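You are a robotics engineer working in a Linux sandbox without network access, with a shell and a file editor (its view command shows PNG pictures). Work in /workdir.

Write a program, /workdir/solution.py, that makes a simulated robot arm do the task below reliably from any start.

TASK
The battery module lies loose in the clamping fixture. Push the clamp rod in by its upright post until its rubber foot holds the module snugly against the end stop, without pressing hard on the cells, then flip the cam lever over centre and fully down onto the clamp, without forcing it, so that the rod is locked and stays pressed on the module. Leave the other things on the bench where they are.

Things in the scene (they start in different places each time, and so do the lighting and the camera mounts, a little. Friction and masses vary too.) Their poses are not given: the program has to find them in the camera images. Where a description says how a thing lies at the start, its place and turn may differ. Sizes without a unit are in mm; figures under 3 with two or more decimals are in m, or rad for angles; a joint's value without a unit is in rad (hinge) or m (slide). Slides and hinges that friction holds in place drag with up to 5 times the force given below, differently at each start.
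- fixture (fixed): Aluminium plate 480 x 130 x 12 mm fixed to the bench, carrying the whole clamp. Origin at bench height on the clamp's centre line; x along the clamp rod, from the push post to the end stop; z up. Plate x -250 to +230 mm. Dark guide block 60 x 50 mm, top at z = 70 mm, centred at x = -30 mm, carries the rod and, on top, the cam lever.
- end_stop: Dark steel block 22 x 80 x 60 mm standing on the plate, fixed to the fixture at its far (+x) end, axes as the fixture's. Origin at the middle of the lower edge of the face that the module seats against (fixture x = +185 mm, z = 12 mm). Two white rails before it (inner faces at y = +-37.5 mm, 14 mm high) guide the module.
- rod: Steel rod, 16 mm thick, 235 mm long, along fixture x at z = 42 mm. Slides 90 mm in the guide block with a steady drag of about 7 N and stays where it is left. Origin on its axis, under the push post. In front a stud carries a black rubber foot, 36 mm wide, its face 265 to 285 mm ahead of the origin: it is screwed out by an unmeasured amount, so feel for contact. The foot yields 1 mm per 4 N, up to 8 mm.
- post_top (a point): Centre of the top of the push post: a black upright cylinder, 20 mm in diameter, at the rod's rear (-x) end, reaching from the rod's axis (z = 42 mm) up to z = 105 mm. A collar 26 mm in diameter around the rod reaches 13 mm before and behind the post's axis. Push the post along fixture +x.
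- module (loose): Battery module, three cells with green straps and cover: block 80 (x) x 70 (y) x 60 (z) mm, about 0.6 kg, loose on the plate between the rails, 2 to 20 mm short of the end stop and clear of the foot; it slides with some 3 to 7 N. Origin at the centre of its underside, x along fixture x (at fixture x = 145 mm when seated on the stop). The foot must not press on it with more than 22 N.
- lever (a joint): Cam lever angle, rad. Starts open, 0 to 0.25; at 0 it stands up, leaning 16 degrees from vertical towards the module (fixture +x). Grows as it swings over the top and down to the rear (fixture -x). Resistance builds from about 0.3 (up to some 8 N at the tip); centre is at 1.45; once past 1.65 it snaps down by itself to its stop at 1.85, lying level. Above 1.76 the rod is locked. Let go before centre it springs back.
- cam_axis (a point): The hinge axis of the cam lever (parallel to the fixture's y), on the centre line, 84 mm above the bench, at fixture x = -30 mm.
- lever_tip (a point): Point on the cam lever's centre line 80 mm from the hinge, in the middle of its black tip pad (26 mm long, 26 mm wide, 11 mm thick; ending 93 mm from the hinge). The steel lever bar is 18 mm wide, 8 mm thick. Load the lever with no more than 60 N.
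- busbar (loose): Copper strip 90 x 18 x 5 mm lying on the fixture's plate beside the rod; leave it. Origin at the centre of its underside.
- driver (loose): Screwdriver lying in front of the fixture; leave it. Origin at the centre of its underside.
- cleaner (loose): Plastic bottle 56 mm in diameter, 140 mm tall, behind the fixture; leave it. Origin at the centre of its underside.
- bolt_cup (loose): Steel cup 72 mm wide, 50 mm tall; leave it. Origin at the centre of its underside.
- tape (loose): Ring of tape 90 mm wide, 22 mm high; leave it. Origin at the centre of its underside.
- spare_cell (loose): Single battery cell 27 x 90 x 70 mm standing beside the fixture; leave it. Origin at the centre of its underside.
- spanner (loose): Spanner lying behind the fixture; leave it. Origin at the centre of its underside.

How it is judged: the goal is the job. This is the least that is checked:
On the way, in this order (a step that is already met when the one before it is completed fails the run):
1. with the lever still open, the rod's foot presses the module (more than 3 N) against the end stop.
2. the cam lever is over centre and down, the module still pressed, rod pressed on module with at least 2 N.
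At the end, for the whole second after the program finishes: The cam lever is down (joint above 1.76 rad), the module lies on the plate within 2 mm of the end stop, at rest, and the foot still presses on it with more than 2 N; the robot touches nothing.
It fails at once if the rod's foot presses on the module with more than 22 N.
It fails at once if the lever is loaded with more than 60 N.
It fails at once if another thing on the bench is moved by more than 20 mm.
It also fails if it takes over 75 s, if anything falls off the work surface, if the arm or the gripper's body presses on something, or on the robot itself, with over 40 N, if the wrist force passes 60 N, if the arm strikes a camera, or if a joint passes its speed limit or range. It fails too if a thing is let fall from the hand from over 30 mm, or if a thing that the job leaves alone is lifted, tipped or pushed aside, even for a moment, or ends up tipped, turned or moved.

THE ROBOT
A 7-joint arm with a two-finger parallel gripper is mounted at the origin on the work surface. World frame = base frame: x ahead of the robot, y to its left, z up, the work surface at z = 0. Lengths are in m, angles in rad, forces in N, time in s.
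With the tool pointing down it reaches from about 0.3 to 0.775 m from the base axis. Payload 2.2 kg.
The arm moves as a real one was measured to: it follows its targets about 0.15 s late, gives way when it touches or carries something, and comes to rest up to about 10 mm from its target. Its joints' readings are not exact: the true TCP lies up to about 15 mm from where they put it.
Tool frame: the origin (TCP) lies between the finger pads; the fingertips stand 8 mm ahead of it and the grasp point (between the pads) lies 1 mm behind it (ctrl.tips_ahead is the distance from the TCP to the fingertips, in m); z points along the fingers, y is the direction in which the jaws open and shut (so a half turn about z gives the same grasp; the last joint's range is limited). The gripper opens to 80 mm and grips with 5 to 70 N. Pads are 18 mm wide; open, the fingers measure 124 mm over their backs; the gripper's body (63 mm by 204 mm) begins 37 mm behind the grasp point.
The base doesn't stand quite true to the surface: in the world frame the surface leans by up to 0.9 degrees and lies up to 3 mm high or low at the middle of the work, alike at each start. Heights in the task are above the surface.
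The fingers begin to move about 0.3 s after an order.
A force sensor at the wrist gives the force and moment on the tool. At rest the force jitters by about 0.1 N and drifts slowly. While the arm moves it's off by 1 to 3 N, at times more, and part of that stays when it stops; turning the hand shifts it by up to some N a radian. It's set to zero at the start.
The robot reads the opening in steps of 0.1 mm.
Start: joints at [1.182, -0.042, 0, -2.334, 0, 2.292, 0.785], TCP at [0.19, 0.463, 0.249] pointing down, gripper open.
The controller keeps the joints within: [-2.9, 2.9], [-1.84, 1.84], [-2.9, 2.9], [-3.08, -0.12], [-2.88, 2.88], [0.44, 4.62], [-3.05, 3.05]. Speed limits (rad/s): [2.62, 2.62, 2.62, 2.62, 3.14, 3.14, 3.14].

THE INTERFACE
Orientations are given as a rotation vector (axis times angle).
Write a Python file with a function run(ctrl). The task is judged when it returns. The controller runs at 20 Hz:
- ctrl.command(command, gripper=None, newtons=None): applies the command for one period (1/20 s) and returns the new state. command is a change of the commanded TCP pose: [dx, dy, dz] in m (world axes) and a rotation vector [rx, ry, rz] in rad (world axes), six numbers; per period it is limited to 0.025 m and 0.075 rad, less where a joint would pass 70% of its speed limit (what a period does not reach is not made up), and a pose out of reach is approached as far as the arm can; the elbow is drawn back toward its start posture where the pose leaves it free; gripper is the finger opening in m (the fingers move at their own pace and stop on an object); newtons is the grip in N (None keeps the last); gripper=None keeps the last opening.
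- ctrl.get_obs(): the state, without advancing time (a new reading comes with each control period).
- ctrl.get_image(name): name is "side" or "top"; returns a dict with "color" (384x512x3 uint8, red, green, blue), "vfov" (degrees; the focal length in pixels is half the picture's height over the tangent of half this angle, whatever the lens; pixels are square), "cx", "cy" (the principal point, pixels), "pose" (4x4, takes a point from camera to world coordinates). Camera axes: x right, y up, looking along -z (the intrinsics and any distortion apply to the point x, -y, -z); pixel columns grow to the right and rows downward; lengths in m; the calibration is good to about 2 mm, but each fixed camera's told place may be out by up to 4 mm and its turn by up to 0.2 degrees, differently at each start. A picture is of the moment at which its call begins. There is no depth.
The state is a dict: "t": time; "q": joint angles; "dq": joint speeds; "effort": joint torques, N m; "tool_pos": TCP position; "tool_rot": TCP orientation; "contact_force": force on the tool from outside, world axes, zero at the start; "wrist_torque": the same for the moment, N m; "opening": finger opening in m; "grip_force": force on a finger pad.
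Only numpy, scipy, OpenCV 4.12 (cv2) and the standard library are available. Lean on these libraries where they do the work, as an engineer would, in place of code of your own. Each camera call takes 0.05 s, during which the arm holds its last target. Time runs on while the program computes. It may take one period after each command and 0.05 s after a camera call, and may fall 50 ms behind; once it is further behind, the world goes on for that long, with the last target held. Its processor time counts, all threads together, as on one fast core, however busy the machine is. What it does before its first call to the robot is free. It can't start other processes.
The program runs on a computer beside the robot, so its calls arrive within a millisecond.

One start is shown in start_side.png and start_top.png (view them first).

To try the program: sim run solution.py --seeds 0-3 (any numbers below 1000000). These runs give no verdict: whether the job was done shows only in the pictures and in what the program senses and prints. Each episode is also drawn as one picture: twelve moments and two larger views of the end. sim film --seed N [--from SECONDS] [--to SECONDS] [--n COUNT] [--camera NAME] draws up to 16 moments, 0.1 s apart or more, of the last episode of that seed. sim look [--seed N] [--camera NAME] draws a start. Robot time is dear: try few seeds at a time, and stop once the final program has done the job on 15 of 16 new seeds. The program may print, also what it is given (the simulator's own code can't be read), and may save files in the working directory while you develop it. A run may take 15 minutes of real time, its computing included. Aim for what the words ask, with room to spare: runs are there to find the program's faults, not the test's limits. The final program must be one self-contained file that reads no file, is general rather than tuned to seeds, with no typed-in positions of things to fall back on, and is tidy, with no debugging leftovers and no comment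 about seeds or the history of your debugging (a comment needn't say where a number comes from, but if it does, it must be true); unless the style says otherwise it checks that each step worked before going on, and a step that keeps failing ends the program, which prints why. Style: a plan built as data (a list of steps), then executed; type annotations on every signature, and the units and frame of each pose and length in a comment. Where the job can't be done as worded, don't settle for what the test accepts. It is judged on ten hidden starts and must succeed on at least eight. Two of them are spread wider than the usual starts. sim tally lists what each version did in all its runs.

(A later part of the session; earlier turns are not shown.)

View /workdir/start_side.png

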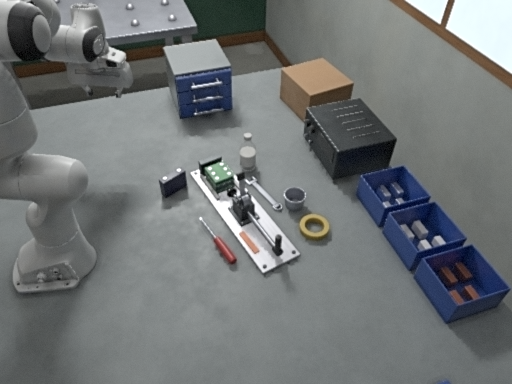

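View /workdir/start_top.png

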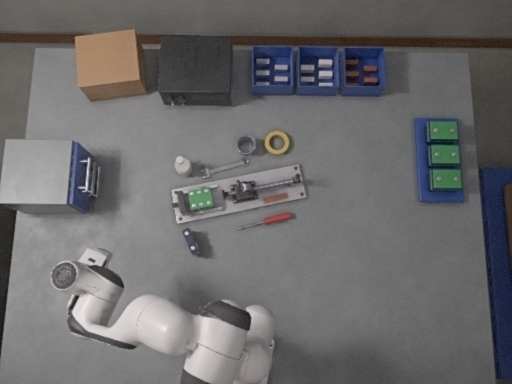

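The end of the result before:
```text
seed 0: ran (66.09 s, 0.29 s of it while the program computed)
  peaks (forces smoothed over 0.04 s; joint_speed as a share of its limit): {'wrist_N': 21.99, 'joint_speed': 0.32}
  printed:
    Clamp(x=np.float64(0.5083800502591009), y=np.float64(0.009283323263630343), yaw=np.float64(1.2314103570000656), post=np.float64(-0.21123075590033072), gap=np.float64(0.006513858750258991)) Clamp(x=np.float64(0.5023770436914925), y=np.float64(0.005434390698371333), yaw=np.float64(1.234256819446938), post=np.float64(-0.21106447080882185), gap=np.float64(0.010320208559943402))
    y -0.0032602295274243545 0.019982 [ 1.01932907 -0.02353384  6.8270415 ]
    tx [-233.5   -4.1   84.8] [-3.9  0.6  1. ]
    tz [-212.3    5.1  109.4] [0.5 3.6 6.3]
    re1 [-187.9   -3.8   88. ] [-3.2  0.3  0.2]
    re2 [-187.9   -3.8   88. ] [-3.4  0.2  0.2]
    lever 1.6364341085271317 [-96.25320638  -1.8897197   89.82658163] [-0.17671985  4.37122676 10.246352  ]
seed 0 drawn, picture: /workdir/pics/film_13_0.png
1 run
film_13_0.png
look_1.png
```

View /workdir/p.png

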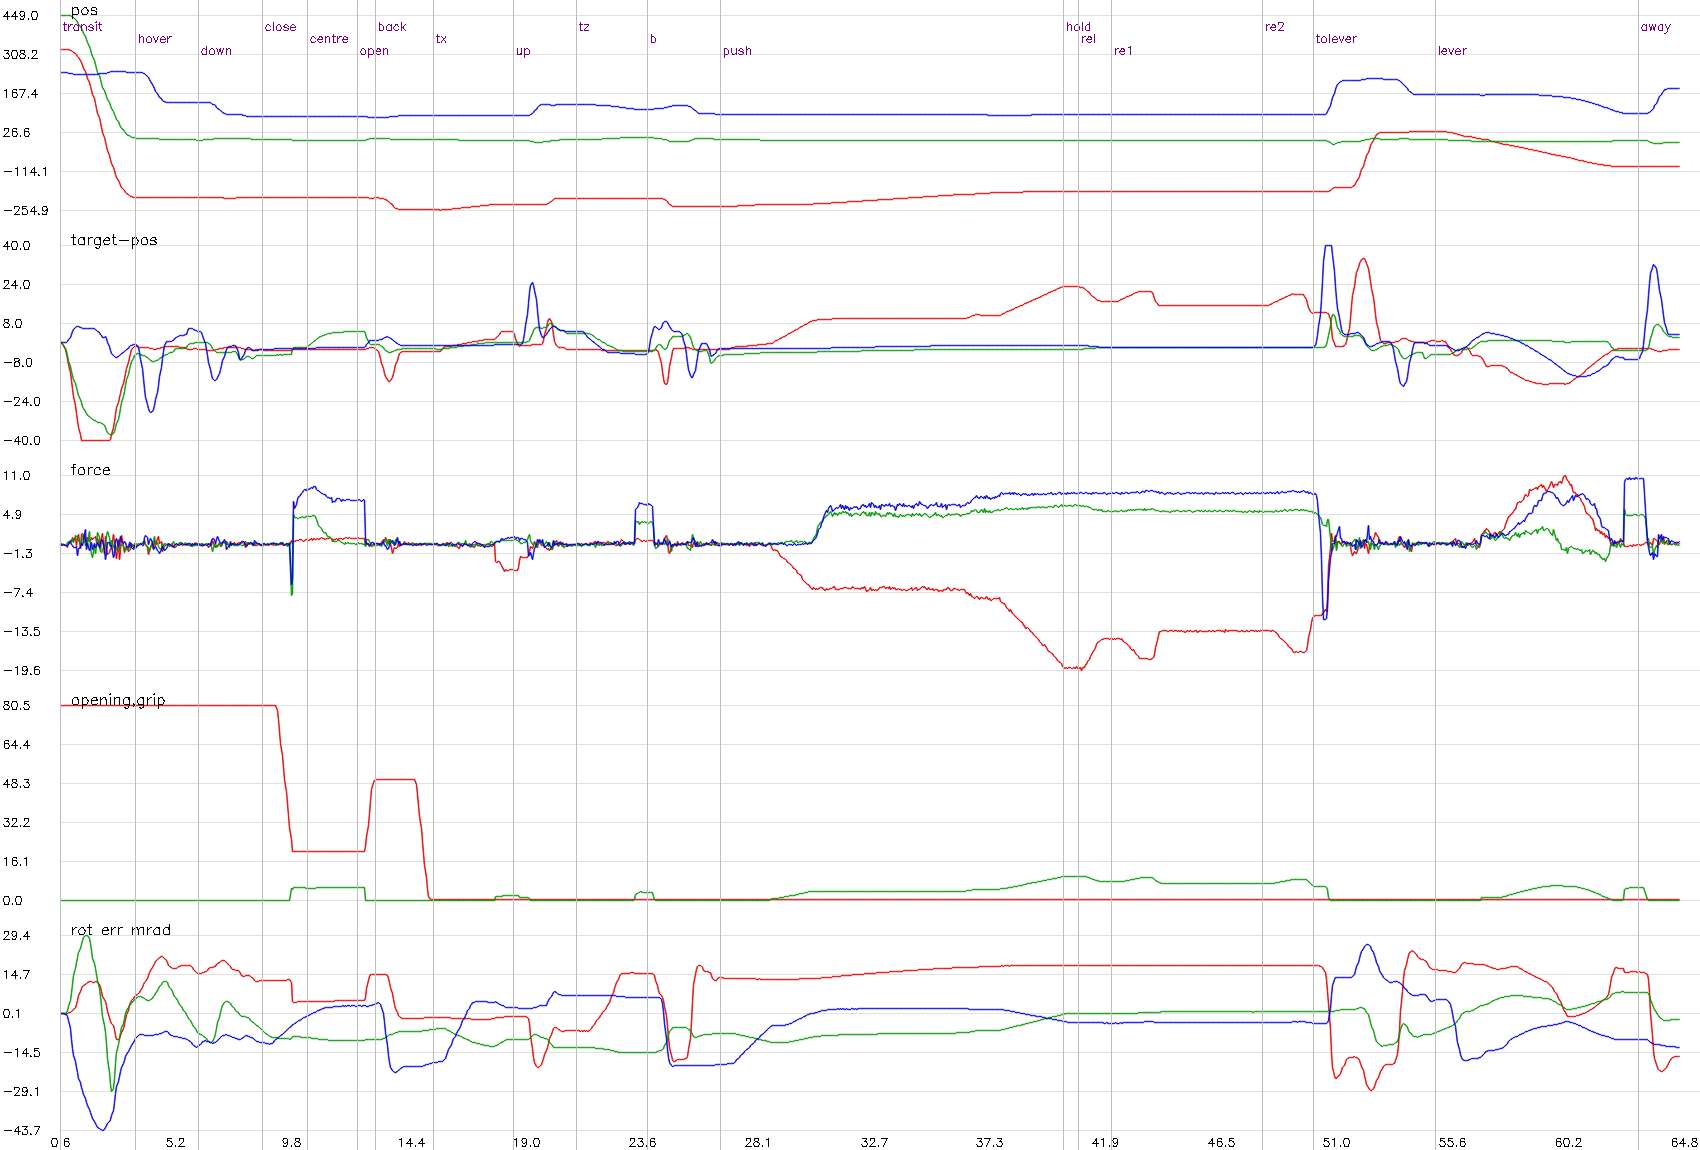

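View /workdir/pics/film_13_0.png

```bash
cd /workdir; python3 - <<'E'
import pickle,numpy as np
np.set_printoptions(precision=1,suppress=True,linewidth=200)
L=pickle.load(open('log.pkl','rb'))
for tg,k in(('close',1),('centre',4),('open',2),('tx',4),('tz',4),('push',5),('hold',4),('rel',5),('lever',4)):
    print(tg)
    for l in [l for l in L if l[0]==tg][::k]:
        d=np.array(l[1:]); print(f'{d[0]:.2f}',d[1:4]*1e3,d[4:7]*1e3,d[7:10],(d[10:13]*10),round(d[13]*1e3,1),round(d[14],1),d[22:24])
E
```

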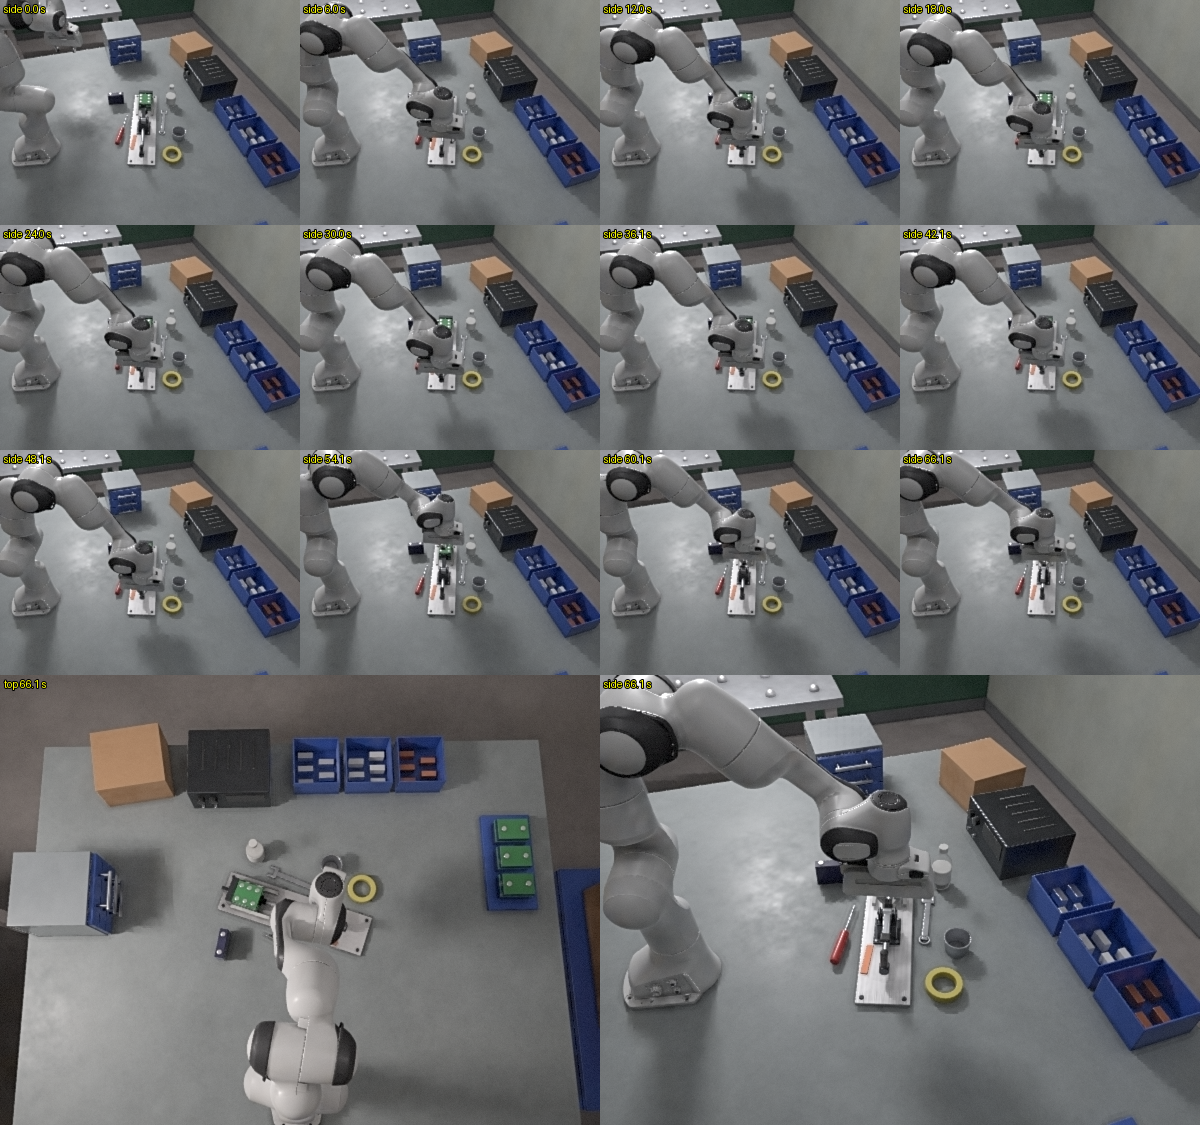

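```text
close
8.64 [-213.9   -5.6   80.8] [-210.9   -0.4   83.5] [-0.2  0.1  0. ] [-0.2  0.5 -0.1] 80.5 0.0 [-0.5  3.1]
8.69 [-213.9   -5.6   80.8] [-210.8   -0.4   83.5] [0.  0.2 0.2] [-0.2  0.5 -0. ] 80.5 0.0 [-0.5  3.1]
8.74 [-213.9   -5.6   80.8] [-210.7   -0.4   83.5] [0.  0.1 0.2] [-0.2  0.4 -0. ] 80.5 0.0 [-0.6  3.1]
8.79 [-213.9   -5.6   80.8] [-210.7   -0.4   83.5] [ 0.1 -0.   0.1] [-0.1  0.5  0.1] 80.5 0.0 [-0.6  3.1]
8.84 [-213.9   -5.6   80.8] [-210.7   -0.4   83.5] [0.1 0.2 0.1] [-0.   0.5  0. ] 80.5 0.0 [-0.6  3.1]
8.89 [-213.9   -5.6   80.8] [-210.6   -0.5   83.5] [-0.   0.2  0.1] [-0.3  0.5 -0. ] 80.5 0.0 [-0.7  3.1]
8.94 [-213.9   -5.6   80.8] [-210.6   -0.5   83.5] [0.  0.1 0.1] [-0.2  0.5 -0. ] 80.5 0.0 [-0.7  3.1]
8.99 [-213.9   -5.6   80.8] [-210.6   -0.5   83.5] [0.  0.2 0.3] [-0.2  0.5 -0.1] 80.5 0.0 [-0.7  3.1]
9.04 [-213.9   -5.6   80.8] [-210.6   -0.5   83.5] [0.  0.2 0.2] [ 0.   0.6 -0.1] 80.5 0.0 [-0.7  3.1]
9.09 [-213.9   -5.6   80.8] [-210.6   -0.5   83.5] [-0.   0.3  0.2] [-0.1  0.5 -0. ] 80.5 0.0 [-0.7  3.1]
9.14 [-213.9   -5.6   80.8] [-210.6   -0.5   83.4] [0.2 0.1 0.2] [-0.   0.6 -0.1] 80.5 0.0 [-0.7  3.1]
9.19 [-213.9   -5.6   80.8] [-210.7   -0.5   83.4] [-0.2  0.1  0.2] [-0.1  0.6 -0. ] 80.5 0.0 [-0.7  3.1]
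9.24 [-213.9   -5.6   80.8] [-210.7   -0.5   83.4] [0.  0.2 0.1] [-0.1  0.7 -0. ] 78.3 0.0 [-0.7  3.1]
9.29 [-213.9   -5.6   80.8] [-210.7   -0.5   83.4] [0.  0.  0.1] [-0.1  0.5 -0.1] 74.4 0.0 [-0.7  3.1]
9.34 [-213.9   -5.6   80.8] [-210.7   -0.5   83.4] [0.1 0.1 0.2] [-0.2  0.5  0. ] 69.6 0.0 [-0.7  3.1]
9.39 [-213.9   -5.6   80.8] [-210.7   -0.5   83.4] [0.1 0.3 0.2] [-0.1  0.6 -0. ] 64.8 0.0 [-0.7  3.1]
9.44 [-213.9   -5.6   80.8] [-210.7   -0.5   83.4] [0.1 0.3 0.4] [-0.1  0.5 -0. ] 59.8 0.0 [-0.7  3.1]
9.49 [-213.9   -5.6   80.8] [-210.7   -0.5   83.4] [-0.   0.2  0.1] [-0.1  0.6 -0. ] 54.8 0.0 [-0.7  3.1]
9.54 [-213.9   -5.6   80.8] [-210.8   -0.5   83.4] [ 0.1  0.1 -0. ] [-0.1  0.5 -0. ] 49.9 0.0 [-0.7  3.1]
9.59 [-213.9   -5.6   80.8] [-210.8   -0.5   83.4] [0.  0.  0.3] [-0.1  0.5  0. ] 44.8 0.0 [-0.7  3.1]
9.64 [-213.9   -5.6   80.8] [-210.8   -0.5   83.4] [-0.1 -0.2  0.2] [-0.2  0.6 -0.1] 39.9 0.0 [-0.7  3.1]
9.69 [-213.9   -5.6   80.8] [-210.8   -0.5   83.4] [0.2 0.1 0.1] [-0.2  0.6 -0. ] 34.8 0.0 [-0.7  3.1]
9.74 [-213.9   -5.6   80.8] [-210.8   -0.5   83.4] [-0.1  0.4  0.2] [-0.1  0.6 -0.1] 29.9 0.0 [-0.7  3.1]
9.79 [-213.9   -5.6   80.8] [-210.8   -0.7   83.4] [ 0.7 -7.9 -6.2] [-19.9  -0.7  -0.1] 25.0 4.8 [-0.7  2.4]
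9.84 [-213.9   -5.6   80.8] [-210.8   -3.2   83.5] [ 0.2 -7.6 -5.2] [-17.1   0.7   0. ] 20.0 4.3 [-0.7  2. ]
9.89 [-213.9   -5.6   80.8] [-210.9   -3.5   83.1] [0.5 4.7 6.8] [ 8.9 -0.6  0.1] 20.0 5.0 [-0.7  2.6]
9.94 [-213.9   -5.6   80.8] [-210.8   -3.5   83.1] [0.5 4.3 5.7] [ 8.4 -0.   0.1] 20.1 5.0 [-0.7  2.6]
9.99 [-213.9   -5.6   80.8] [-210.9   -3.5   83.1] [0.6 4.3 6.4] [ 8.4 -0.3 -0.1] 20.1 5.0 [-0.7  2.6]
10.04 [-213.9   -5.6   80.8] [-210.9   -3.5   83.1] [0.7 4.2 7.1] [ 8.1 -0.6 -0.1] 20.0 5.0 [-0.7  2.6]
10.09 [-213.9   -5.6   80.8] [-210.8   -3.5   83.1] [0.6 4.1 7.6] [ 8.2 -0.8 -0.2] 20.1 5.0 [-0.7  2.6]
10.14 [-213.9   -5.6   80.8] [-210.9   -3.5   83.1] [0.8 4.4 7.6] [ 8.7 -0.7 -0.2] 20.1 5.0 [-0.7  2.6]
10.19 [-213.9   -5.6   80.8] [-210.9   -3.5   83.1] [0.9 4.3 8. ] [ 8.8 -0.8 -0.2] 20.1 5.0 [-0.7  2.6]
10.24 [-213.9   -5.6   80.8] [-210.8   -3.5   83.1] [0.7 4.4 8.3] [ 9.  -0.8 -0.3] 20.1 5.0 [-0.7  2.6]
10.29 [-213.9   -5.6   80.8] [-210.9   -3.5   83.1] [0.5 4.3 8.5] [ 9.  -0.7 -0.2] 20.1 5.0 [-0.7  2.6]
10.34 [-213.9   -5.6   80.8] [-210.9   -3.5   83.1] [0.7 4.4 8.6] [ 9.1 -0.8 -0.3] 20.1 5.0 [-0.7  2.6]
10.39 [-213.9   -5.6   80.8] [-210.9   -3.5   83.1] [0.8 4.4 8.5] [ 9.2 -0.8 -0.2] 20.1 5.0 [-0.7  2.6]
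centre
10.44 [-213.9   -5.2   80.8] [-210.9   -3.5   83.1] [0.9 4.6 8.9] [ 9.3 -0.8 -0.3] 20.1 5.0 [-0.7  2.6]
10.64 [-213.9   -3.4   80.8] [-210.9   -3.5   83.1] [0.7 4.6 8.9] [ 9.5 -1.  -0.5] 20.1 5.0 [-0.7  2.5]
10.84 [-213.9   -1.7   80.8] [-210.9   -3.4   83. ] [1.  3.5 8.6] [ 7.4 -1.2 -0.5] 20.0 5.0 [-0.7  2.5]
11.04 [-213.9   -0.5   80.8] [-210.9   -3.4   83. ] [1.  2.2 8. ] [ 4.5 -1.3 -0.6] 20.0 5.0 [-0.7  2.4]
11.24 [-213.9    0.2   80.8] [-210.9   -3.3   83. ] [1.1 1.3 7.4] [ 2.5 -1.  -0.7] 20.0 5.0 [-0.7  2.4]
11.44 [-213.9    0.6   80.8] [-210.9   -3.3   83. ] [0.6 0.7 6.7] [ 1.1 -0.3 -0.7] 20.0 5.0 [-0.8  2.3]
11.64 [-213.9    0.8   80.8] [-210.9   -3.3   83. ] [0.8 0.6 7.2] [ 0.5 -1.  -0.7] 20.0 5.0 [-0.7  2.3]
11.84 [-213.9    1.    80.8] [-210.9   -3.3   83. ] [0.9 0.5 7.1] [ 0.2 -1.  -0.7] 20.0 5.0 [-0.7  2.3]
12.04 [-213.9    1.1   80.8] [-210.9   -3.3   83. ] [1.  0.4 7.1] [ 0.  -1.1 -0.7] 20.0 5.0 [-0.7  2.3]
12.24 [-213.9    1.2   80.8] [-210.9   -3.3   83. ] [1.  0.3 6.9] [-0.1 -1.  -0.7] 20.0 5.0 [-0.7  2.3]
open
12.44 [-213.9    1.2   80.8] [-210.9   -3.3   83. ] [1.2 0.3 7. ] [-0.2 -1.  -0.8] 20.0 5.0 [-0.7  2.3]
12.54 [-213.9    1.2   80.8] [-210.9   -3.3   83. ] [0.9 0.2 6.9] [-0.2 -0.9 -0.7] 20.0 5.0 [-0.8  2.3]
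12.64 [-213.9    1.2   80.8] [-210.9   -3.3   83. ] [1.  0.1 7.1] [-0.3 -1.1 -0.8] 20.0 5.0 [-0.7  2.3]
12.74 [-213.9    1.2   80.8] [-211.1   -2.6   82.6] [-0.2 -0.2  1. ] [-0.4  0.3 -0. ] 22.2 0.0 [-0.7  2.6]
12.84 [-213.9    1.2   80.8] [-211.5    0.7   80.6] [-0.   0.9  0.2] [0.3 0.5 0.1] 30.9 0.0 [-0.7  3.1]
12.94 [-213.9    1.2   80.8] [-211.7    1.9   79.9] [-0.1  0.2  0. ] [-0.1  0.6  0.1] 40.7 0.0 [-0.7  3. ]
13.04 [-213.9    1.2   80.8] [-211.7    1.9   79.9] [ 0.  -0.1  0.4] [-0.2  0.6 -0. ] 48.5 0.0 [-0.7  3. ]
tx
15.44 [-258.5   -4.    83.9] [-254.7   -1.3   85. ] [0.1 0.2 0.2] [ 0.1  0.5 -0. ] 0.4 0.0 [-0.7  2.4]
15.64 [-258.5   -4.    83.9] [-254.9   -1.3   85. ] [-0.  -0.   0.1] [ 0.2  0.5 -0.1] 0.4 0.0 [-0.7  2.4]
15.84 [-256.7   -4.    83.9] [-254.8   -1.3   85. ] [ 0.2  0.1 -0. ] [ 0.2  0.7 -0.1] 0.4 0.0 [-0.7  2.4]
16.04 [-254.3   -4.    83.9] [-252.7   -1.6   85. ] [-0.1 -0.3  0.2] [ 0.1  0.5 -0. ] 0.4 0.0 [-0.7  2.4]
16.24 [-251.9   -4.    83.9] [-250.6   -2.    85. ] [-0.1 -0.1  0.1] [ 0.1  0.5 -0. ] 0.4 0.0 [-0.7  2.4]
16.44 [-249.5   -4.    83.9] [-248.7   -2.3   85. ] [-0.5  0.4  0. ] [-0.1  0.6  0. ] 0.4 0.0 [-0.7  2.3]
16.64 [-247.1   -4.    83.9] [-246.7   -2.6   85. ] [0.2 0.1 0.2] [ 0.2  0.5 -0. ] 0.4 0.0 [-0.7  2.3]
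16.84 [-244.7   -4.    83.9] [-244.7   -2.9   85. ] [ 0.2 -0.2 -0.1] [ 0.   0.6 -0.1] 0.4 0.0 [-0.7  2.3]
17.04 [-242.3   -4.    83.9] [-242.7   -3.1   85. ] [-0.4  0.   0.6] [ 0.2  0.6 -0. ] 0.4 0.0 [-0.7  2.3]
17.24 [-239.9   -4.    83.9] [-240.6   -3.4   85. ] [-0.1 -0.   0.2] [0.  0.7 0. ] 0.4 0.0 [-0.7  2.3]
17.44 [-237.5   -4.    83.9] [-238.5   -3.7   85. ] [-0.3  0.1 -0.4] [ 0.2  0.7 -0. ] 0.4 0.0 [-0.7  2.2]
17.64 [-235.1   -4.    83.9] [-236.4   -4.    85. ] [ 0.3 -0.  -0.3] [-0.   0.7  0. ] 0.4 0.0 [-0.7  2.2]
17.84 [-232.7   -4.    83.9] [-234.    -4.1   84.9] [0.3 0.2 0.1] [ 0.2  0.5 -0.1] 0.4 0.0 [-0.7  2.2]
18.04 [-230.3   -4.    83.9] [-233.6   -4.1   84.9] [-2.6  0.5  0.5] [0.6 6.3 0.2] 0.4 1.4 [-0.7  2.2]
18.24 [-229.1   -4.    83.9] [-233.5   -4.1   84.8] [-4.1  0.7  0.8] [1.5 9.3 0.2] 0.4 2.0 [-0.6  2.2]
18.44 [-229.1   -4.    83.9] [-233.6   -4.1   84.8] [-3.8  0.7  1.1] [1.5 9.  0.3] 0.4 2.0 [-0.6  2.2]
tz
21.09 [-215.4    1.6  129.8] [-212.6   -2.   125.3] [ 0.1 -0.2  0.1] [0.1 0.6 0.1] 0.4 0.0 [-0.4  1.9]
21.29 [-215.4    1.6  129.8] [-212.6   -2.   125.3] [ 0.3 -0.2 -0. ] [ 0.1  0.6 -0. ] 0.4 0.0 [-0.4  1.9]
21.49 [-215.4    1.6  128. ] [-212.6   -1.9  125.3] [0.2 0.1 0.1] [0.1 0.6 0.1] 0.4 0.0 [-0.4  1.9]
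21.69 [-215.4    1.6  125.6] [-212.6   -1.5  125. ] [0.2 0.2 0.3] [-0.   0.6  0. ] 0.4 0.0 [-0.4  2. ]
21.89 [-215.4    1.6  123.2] [-212.5   -0.1  124. ] [0.  0.  0.1] [0.1 0.6 0. ] 0.4 0.0 [-0.4  2.2]
22.09 [-215.4    1.6  120.8] [-212.4    1.2  123.1] [ 0.1 -0.   0.4] [ 0.1  0.6 -0.1] 0.4 0.0 [-0.4  2.4]
22.29 [-215.4    1.6  118.4] [-212.3    2.4  122.2] [0.2 0.2 0.1] [ 0.   0.5 -0.1] 0.4 0.0 [-0.4  2.5]
22.49 [-215.4    1.6  116. ] [-212.2    3.4  120.2] [0.1 0.4 0.2] [-0.   0.6 -0.1] 0.4 0.0 [-0.4  2.8]
22.69 [-215.4    1.6  113.6] [-212.2    4.5  117.8] [-0.   0.1  0.5] [-0.1  0.7 -0. ] 0.4 0.0 [-0.4  3.1]
22.89 [-215.4    1.6  111.2] [-212.2    5.1  115.6] [ 0.8 -0.   0.2] [-0.2  0.6  0.1] 0.4 0.0 [-0.4  3.1]
23.09 [-215.4    1.6  108.8] [-212.2    5.2  113.3] [0.  0.2 0.2] [-0.2  0.6  0.1] 0.4 0.0 [-0.4  3.1]
23.29 [-215.4    1.6  106.4] [-212.3    5.2  110.8] [0.3 0.2 0.4] [-0.1  0.6 -0. ] 0.4 0.0 [-0.4  3.1]
23.49 [-215.4    1.6  104.6] [-212.3    5.1  109.4] [0.9 3.5 5.8] [ 7.1 -0.6  0.2] 0.4 2.5 [-0.4  3.1]
23.69 [-215.4    1.6  104.6] [-212.3    5.1  109.4] [0.5 3.6 6.4] [ 6.9 -0.8  0.2] 0.4 3.2 [-0.4  3.1]
push
26.79 [-244.3   -6.5   86.8] [-241.5   -1.2   89.2] [ 0.   0.4 -0.2] [-0.2  0.6 -0. ] 0.4 0.0 [-0.5  3.1]
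27.04 [-244.3   -6.5   86.8] [-241.5   -1.5   89.2] [0.  0.1 0.3] [-0.3  0.6  0.1] 0.4 0.0 [-0.5  3.1]
27.29 [-243.4   -6.5   86.8] [-241.4   -1.5   89.2] [ 0.1  0.  -0. ] [-0.1  0.6 -0.1] 0.4 0.0 [-0.5  3.1]
27.54 [-241.9   -6.5   86.8] [-240.1   -1.7   89.2] [ 0.2 -0.1  0. ] [-0.1  0.5 -0. ] 0.4 0.0 [-0.5  3.1]
27.79 [-240.4   -6.5   86.8] [-238.8   -1.8   89.2] [0.3 0.2 0.1] [ 0.   0.5 -0.1] 0.4 0.0 [-0.5  3.1]
28.04 [-238.9   -6.5   86.8] [-237.6   -2.    89.2] [0.  0.1 0.4] [-0.2  0.4  0.1] 0.4 0.0 [-0.5  3.1]
28.29 [-237.4   -6.5   86.8] [-236.4   -2.2   89.2] [0.2 0.4 0.2] [-0.2  0.7  0.1] 0.4 0.0 [-0.5  3.1]
28.54 [-235.9   -6.5   86.8] [-235.2   -2.3   89.2] [-0. -0. -0.] [-0.1  0.5  0. ] 0.4 0.0 [-0.5  3.1]
28.79 [-234.4   -6.5   86.8] [-233.9   -2.5   89.2] [0.1 0.1 0.2] [-0.1  0.6  0.1] 0.4 0.0 [-0.5  3. ]
29.04 [-232.9   -6.5   86.8] [-233.8   -2.5   89.2] [-1.   0.3  0.1] [0.2 3.2 0.1] 0.4 0.6 [-0.6  3. ]
29.29 [-231.4   -6.5   86.8] [-233.7   -2.5   89.2] [-2.2  0.3  0.1] [0.5 5.7 0.1] 0.4 1.2 [-0.6  3. ]
29.54 [-229.9   -6.5   86.8] [-233.7   -2.5   89.2] [-3.   0.6  0.1] [0.7 7.8 0.2] 0.4 1.7 [-0.6  3. ]
29.79 [-228.4   -6.5   86.8] [-233.6   -2.5   89.2] [-4.   0.6 -0. ] [0.6 9.9 0.2] 0.4 2.2 [-0.6  3. ]
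30.04 [-226.9   -6.5   86.8] [-233.5   -2.5   89.2] [-5.4  0.5  0.3] [ 0.6 12.3  0.3] 0.4 2.7 [-0.6  3. ]
30.29 [-225.4   -6.5   86.8] [-233.5   -2.5   89.2] [-6.3  0.5  0.2] [ 0.5 15.   0.4] 0.4 3.3 [-0.6  3. ]
30.54 [-223.9   -6.5   86.8] [-233.    -2.6   89.2] [-6.9  1.4  1.1] [ 3.  15.6  0.6] 0.4 3.5 [-0.5  2.9]
30.79 [-222.4   -6.5   86.8] [-231.7   -2.7   89.2] [-6.6  3.7  3.4] [ 7.2 15.2  0.8] 0.4 3.6 [-0.5  3. ]
31.04 [-220.9   -6.5   86.8] [-230.4   -2.7   89.1] [-6.9  4.6  5.1] [ 9.9 15.   0.9] 0.4 3.6 [-0.5  3. ]
31.29 [-219.4   -6.5   86.8] [-229.    -2.8   89. ] [-6.6  5.   5.6] [10.5 14.8  1. ] 0.4 3.6 [-0.5  3. ]
31.54 [-217.9   -6.5   86.8] [-227.5   -2.8   89. ] [-6.8  4.9  6.4] [10.7 14.9  1. ] 0.4 3.6 [-0.5  3. ]
31.79 [-216.4   -6.5   86.8] [-226.1   -2.9   88.9] [-6.7  4.9  5.7] [10.4 14.9  1. ] 0.4 3.6 [-0.5  3. ]
32.04 [-214.9   -6.5   86.8] [-224.6   -3.    88.9] [-6.5  4.6  5.7] [10.1 14.9  1. ] 0.4 3.6 [-0.5  3. ]
32.29 [-213.4   -6.5   86.8] [-223.1   -3.    88.8] [-6.9  4.6  5.7] [10.3 14.8  1. ] 0.4 3.6 [-0.5  3. ]
32.54 [-211.9   -6.5   86.8] [-221.6   -3.1   88.7] [-6.8  5.1  6.3] [10.7 14.7  1. ] 0.4 3.6 [-0.5  3. ]
32.79 [-210.4   -6.5   86.8] [-220.1   -3.1   88.7] [-7.2  5.   6.6] [10.6 14.9  1.1] 0.4 3.6 [-0.5  3. ]
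33.04 [-208.9   -6.5   86.8] [-218.6   -3.2   88.6] [-7.   4.8  5.8] [10.3 14.8  1. ] 0.4 3.6 [-0.5  3. ]
33.29 [-207.4   -6.5   86.8] [-217.1   -3.2   88.6] [-6.6  4.6  6. ] [ 9.9 14.9  1. ] 0.4 3.6 [-0.5  3. ]
33.54 [-205.9   -6.5   86.8] [-215.6   -3.3   88.5] [-7.   4.9  6.1] [10.3 14.9  1. ] 0.4 3.6 [-0.5  3. ]
33.79 [-204.4   -6.5   86.8] [-214.1   -3.3   88.5] [-7.   4.5  6.4] [10.2 14.9  1.2] 0.4 3.6 [-0.5  3. ]
34.04 [-202.9   -6.5   86.8] [-212.6   -3.4   88.4] [-7.   4.6  6.6] [10.5 14.9  1.1] 0.4 3.6 [-0.5  3. ]
34.29 [-201.4   -6.5   86.8] [-211.1   -3.4   88.4] [-7.   4.9  6.2] [10.4 14.9  1.1] 0.4 3.6 [-0.6  3. ]
34.54 [-199.9   -6.5   86.8] [-209.6   -3.4   88.3] [-6.6  5.   6.4] [10.1 14.9  1.1] 0.4 3.6 [-0.5  3.1]
34.79 [-198.4   -6.5   86.8] [-208.1   -3.5   88.3] [-6.5  4.6  6.3] [10.1 14.9  1.2] 0.4 3.6 [-0.5  3.1]
35.04 [-196.9   -6.5   86.8] [-206.6   -3.5   88.3] [-6.7  4.5  5.8] [ 9.9 15.   1.1] 0.4 3.6 [-0.5  3.1]
35.29 [-195.4   -6.5   86.8] [-205.1   -3.6   88.2] [-7.1  5.1  6.4] [10.3 14.9  1.1] 0.4 3.5 [-0.5  3.1]
35.54 [-193.9   -6.5   86.8] [-203.6   -3.6   88.2] [-7.2  4.6  6.4] [10.2 14.8  1.1] 0.4 3.5 [-0.5  3.1]
35.79 [-192.4   -6.5   86.8] [-202.1   -3.6   88.1] [-6.7  4.6  6.2] [10.1 14.8  1.1] 0.4 3.5 [-0.5  3.1]
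36.04 [-190.9   -6.5   86.8] [-200.6   -3.7   88.1] [-6.9  4.7  6.3] [10.  14.9  1.1] 0.4 3.5 [-0.5  3.1]
36.29 [-189.4   -6.5   86.8] [-199.1   -3.7   88.1] [-7.   4.4  5.8] [ 9.5 15.   1. ] 0.4 3.5 [-0.5  3.1]
36.54 [-187.9   -6.5   86.8] [-197.7   -3.7   88.1] [-7.6  5.   6.4] [10.6 16.5  1.2] 0.4 3.9 [-0.5  3.1]
36.79 [-186.4   -6.5   86.8] [-197.4   -3.7   88.1] [-8.1  5.3  7.1] [11.4 17.5  1.4] 0.4 4.2 [-0.5  3.1]
37.04 [-184.9   -6.5   86.8] [-196.1   -3.8   88. ] [-8.6  5.1  7.3] [11.6 17.6  1.3] 0.4 4.2 [-0.5  3.1]
37.29 [-183.4   -6.5   86.8] [-194.6   -3.8   88. ] [-8.4  5.1  7.3] [11.3 17.6  1.2] 0.4 4.2 [-0.5  3.1]
37.54 [-181.9   -6.5   86.8] [-193.1   -3.8   88. ] [-8.7  5.1  7.3] [11.6 17.6  1.2] 0.4 4.2 [-0.5  3.1]
37.79 [-180.4   -6.5   86.8] [-191.6   -3.8   88. ] [-8.4  5.5  7.7] [11.7 17.6  1.3] 0.4 4.2 [-0.5  3.1]
38.04 [-178.9   -6.5   86.8] [-190.9   -3.8   88. ] [-9.3  5.8  8.1] [12.3 19.6  1.4] 0.4 4.7 [-0.5  3.1]
38.29 [-177.4   -6.5   86.8] [-190.6   -3.8   88. ] [-10.2   5.7   7.9] [12.5 21.9  1.4] 0.4 5.2 [-0.5  3.1]
38.54 [-175.9   -6.5   86.8] [-190.3   -3.8   88. ] [-11.5   5.5   8. ] [12.4 24.1  1.6] 0.4 5.8 [-0.5  3.1]
38.79 [-174.4   -6.5   86.8] [-189.9   -3.8   88. ] [-12.6   5.6   8.1] [12.5 26.4  1.7] 0.4 6.3 [-0.4  3.1]
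39.04 [-172.9   -6.5   86.8] [-189.6   -3.8   88. ] [-13.3   5.7   7.8] [12.5 28.6  1.7] 0.4 6.8 [-0.4  3.1]
39.29 [-171.4   -6.5   86.8] [-189.3   -3.8   88. ] [-14.6   5.9   7.9] [12.5 30.8  1.7] 0.4 7.4 [-0.4  3.1]
39.54 [-169.9   -6.5   86.8] [-189.    -3.8   88. ] [-15.7   6.    8. ] [12.6 33.1  1.9] 0.4 7.9 [-0.4  3.1]
39.79 [-168.4   -6.5   86.8] [-188.7   -3.8   88. ] [-16.7   6.1   8.1] [12.9 35.2  1.9] 0.4 8.4 [-0.4  3.1]
40.04 [-166.9   -6.5   86.8] [-188.4   -3.8   88. ] [-17.6   6.2   8.1] [12.9 37.4  2. ] 0.4 9.0 [-0.4  3.1]
40.29 [-165.4   -6.5   86.8] [-188.    -3.8   88. ] [-18.6   6.3   8. ] [13.  39.7  2.1] 0.4 9.5 [-0.3  3.1]
hold
40.39 [-165.1   -6.5   86.8] [-187.9   -3.8   88. ] [-19.2   6.3   8. ] [12.9 40.7  2.2] 0.4 9.7 [-0.3  3.1]
40.59 [-165.1   -6.5   86.8] [-187.8   -3.8   88. ] [-19.3   6.2   8.1] [13.  41.   2.2] 0.4 9.8 [-0.3  3.1]
40.79 [-165.1   -6.5   86.8] [-187.9   -3.8   88.1] [-19.2   6.2   8.3] [13.1 41.   2.1] 0.4 9.8 [-0.3  3.1]
rel
40.99 [-165.1   -6.5   86.8] [-187.8   -3.8   88. ] [-19.4   6.1   8. ] [13.  41.1  2.1] 0.4 9.8 [-0.3  3.1]
41.24 [-166.    -6.4   86.7] [-187.9   -3.8   88. ] [-18.9   6.1   8.2] [12.9 40.3  2.2] 0.4 9.6 [-0.3  3.1]
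41.49 [-168.6   -6.2   86.4] [-187.9   -3.8   88. ] [-17.3   5.7   8. ] [12.3 36.7  2. ] 0.4 8.8 [-0.2  3.1]
41.74 [-170.7   -6.    86.2] [-188.    -3.8   88. ] [-15.4   5.4   8.1] [11.5 32.8  1.7] 0.4 7.9 [-0.1  3.1]
41.99 [-171.1   -6.    86.2] [-188.    -3.8   88. ] [-14.7   5.3   8.3] [11.3 31.7  1.7] 0.4 7.6 [-0.1  3.1]
42.24 [-171.1   -6.    86.2] [-188.    -3.8   88. ] [-14.7   5.3   8. ] [11.3 31.5  1.6] 0.4 7.6 [-0.1  3.1]
lever
55.09 [ 27.5  -7.2 162.4] [ 26.8  -2.1 163.6] [0.1 0.4 0.2] [-0.2  0.3  0. ] 0.4 0.0 [-0.1  3.1]
55.29 [ 27.5  -7.2 162.4] [ 26.9  -2.1 163.6] [0.1 0.3 0.1] [-0.3  0.3 -0.1] 0.4 0.0 [-0.1  3.1]
55.49 [ 27.   -7.2 162.3] [ 26.7  -2.1 163.6] [0.2 0.2 0.2] [-0.1  0.4 -0.1] 0.4 0.0 [-0.   3.1]
55.69 [ 23.   -7.5 161.5] [ 25.8  -2.6 163.5] [0.2 0.2 0.4] [-0.2  0.2 -0.1] 0.4 0.0 [-0.  3.]
55.89 [ 16.3  -7.9 160.2] [ 21.5  -4.3 163.4] [ 1.   0.1 -0. ] [-0.2  0.2 -0.1] 0.4 0.0 [-0.1  3. ]
56.09 [ 10.6  -8.2 159.1] [ 15.3  -5.3 162. ] [-0.3 -0.3  0.3] [-0.2  0.5 -0.1] 0.4 0.0 [-0.1  3.1]
56.29 [  8.7  -8.3 158.8] [ 10.7  -5.6 160.6] [-0.1  0.3 -0.6] [-0.4  0.5 -0.1] 0.4 0.0 [-0.   3.1]
56.49 [  5.2  -8.3 160.2] [  9.5  -5.8 160.4] [ 0.1 -0.   0.3] [-0.1  0.2 -0.1] 0.4 0.0 [0.  3.1]
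56.69 [  0.5  -8.3 161.8] [  6.   -7.1 160.3] [ 0.3 -0.2  0.1] [-0.3  0.2 -0.1] 0.4 0.0 [0.1 3. ]
56.89 [ -4.2  -8.3 163.1] [  1.7  -8.6 160.2] [0.2 0.4 0.4] [-0.2  0.3 -0. ] 0.4 0.0 [0.2 3. ]
57.09 [ -9.1  -8.3 164.2] [  0.1  -8.9 160.2] [2.3 2.  1.3] [ 2.9 -3.7 -0.3] 0.4 0.9 [0.3 2.9]
57.29 [-14.   -8.3 164.9] [ -4.5  -9.2 161.1] [1.6 0.8 1.9] [ 2.5 -3.1 -0.4] 0.4 0.9 [0.3 2.9]
57.49 [-19.   -8.3 165.3] [ -9.5  -9.2 161.8] [2.  0.8 1.2] [ 2.2 -3.3 -0.3] 0.4 0.9 [0.4 2.9]
57.69 [-23.9  -8.3 165.4] [-14.4  -9.2 162.3] [1.8 2.1 1.5] [ 2.5 -3.5 -0.3] 0.4 1.0 [0.4 2.9]
57.89 [-28.9  -8.3 165.1] [-18.6  -9.2 162.7] [3.2 1.1 1.5] [ 2.  -6.3 -0.3] 0.4 1.6 [0.5 2.9]
58.09 [-33.8  -8.3 164.6] [-21.7  -9.1 162.8] [4.8 1.  2.1] [ 2.  -9.4 -0.4] 0.4 2.3 [0.5 2.9]
58.29 [-38.7  -8.3 163.7] [-25.4  -9.1 162.8] [5.5 1.9 2.8] [  2.4 -11.6  -0.6] 0.4 2.9 [0.5 2.9]
58.49 [-43.6  -8.3 162.6] [-29.1  -9.1 162.6] [6.7 1.6 3.3] [  3.  -13.7  -0.7] 0.4 3.4 [0.6 2.8]
58.69 [-48.3  -8.3 161.1] [-32.9  -9.1 162.2] [7.9 2.3 4.1] [  3.5 -15.4  -0.8] 0.4 4.0 [0.6 2.7]
58.89 [-52.9  -8.3 159.3] [-36.8  -9.1 161.6] [8.5 1.7 4.9] [  4.1 -16.8  -0.8] 0.4 4.5 [0.6 2.7]
59.09 [-57.5  -8.3 157.2] [-40.7  -9.1 160.8] [9.  2.4 6.1] [  4.8 -17.7  -0.8] 0.4 4.9 [0.7 2.6]
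59.29 [-61.8  -8.3 154.9] [-44.8  -9.1 159.7] [9.5 2.5 7. ] [  5.3 -18.3  -0.8] 0.4 5.3 [0.7 2.6]
59.49 [-66.1  -8.3 152.3] [-49.   -9.  158.4] [8.4 2.6 8.2] [  5.6 -18.4  -0.7] 0.4 5.6 [0.7 2.6]
59.69 [-70.1  -8.3 149.4] [-53.1  -9.  156.9] [10.   1.6  8.3] [  4.6 -18.9  -0.8] 0.4 5.8 [0.7 2.5]
59.89 [-74.   -8.3 146.3] [-57.   -8.8 155.2] [9.5 0.6 7.3] [  2.8 -19.4  -0.7] 0.4 5.9 [0.8 2.4]
60.09 [-77.6  -8.3 142.9] [-60.7  -8.7 153.5] [ 9.6 -0.7  6.3] [  0.2 -20.5  -0.5] 0.4 5.8 [0.7 2.2]
60.29 [-81.   -8.3 139.3] [-64.   -8.5 151.6] [10.5 -0.4  6.7] [ -1.2 -20.4  -0.4] 0.4 5.8 [0.8 2. ]
60.49 [-84.2  -8.3 135.5] [-68.2  -8.5 148.7] [ 9.6 -0.2  7.4] [ -0.8 -18.5  -0.4] 0.4 5.7 [0.8 2.1]
60.69 [-87.2  -8.3 131.5] [-72.6  -8.6 145.2] [ 7.8 -0.7  7.6] [ -0.8 -15.9  -0.2] 0.4 5.4 [0.8 2.1]
60.89 [-89.8  -8.3 127.3] [-76.9  -8.6 141.3] [ 6.9 -0.8  8. ] [ -1.  -13.4  -0.2] 0.4 4.9 [0.8 2.1]
61.09 [-92.3  -8.3 123. ] [-81.   -8.6 136.8] [ 5.  -0.9  7.1] [ -1.5 -10.4  -0.1] 0.4 4.4 [0.8 2.2]
61.29 [-94.4  -8.3 118.5] [-85.   -8.6 131.6] [ 4.1 -1.2  6.4] [-2.3 -7.5 -0.1] 0.4 3.6 [0.8 2.3]
61.49 [-96.2  -8.3 113.9] [-88.6  -8.7 126. ] [ 2.6 -1.2  5.7] [-3.2 -5.1 -0. ] 0.4 2.8 [0.8 2.3]
61.69 [-97.8  -8.3 109.1] [-91.7  -8.7 119.9] [ 2.2 -1.9  3. ] [-4.2 -3.1  0. ] 0.4 1.9 [0.8 2.4]
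61.89 [-99.   -8.3 104.3] [-94.2  -8.7 113.6] [ 1.5 -2.2  2.4] [-4.6 -1.6  0.1] 0.4 1.0 [0.8 2.5]
62.09 [-100.    -8.3   99.5] [-96.6  -6.5 106.4] [-0.1  0.4  0.9] [-0.6  0.  -0.1] 0.4 0.1 [0.8 3.1]
62.29 [-100.6   -8.3   94.5] [-97.9  -5.  100.3] [ 0.1 -0.5  0.3] [-0.3  0.4 -0. ] 0.4 0.0 [0.7 3.1]
62.49 [-100.9   -8.3   89.6] [-98.5  -5.   95.9] [0.5 0.2 0.6] [-0.1  0.2  0. ] 0.4 0.0 [0.7 3.1]
62.69 [-100.9   -8.3   87.1] [-98.6  -5.1  94.2] [-0.2  4.6 10.4] [ 9.6  1.3 -0.2] 0.4 4.9 [0.7 3.1]
62.89 [-100.9   -8.3   87.1] [-98.6  -5.1  94.2] [-0.2  4.6 10.5] [ 9.5  1.3 -0.2] 0.4 5.0 [0.7 3.1]
63.09 [-100.9   -8.3   87.1] [-98.7  -5.1  94.2] [ 0.   4.6 10.4] [ 9.5  0.9 -0.2] 0.4 5.0 [0.7 3.1]
```

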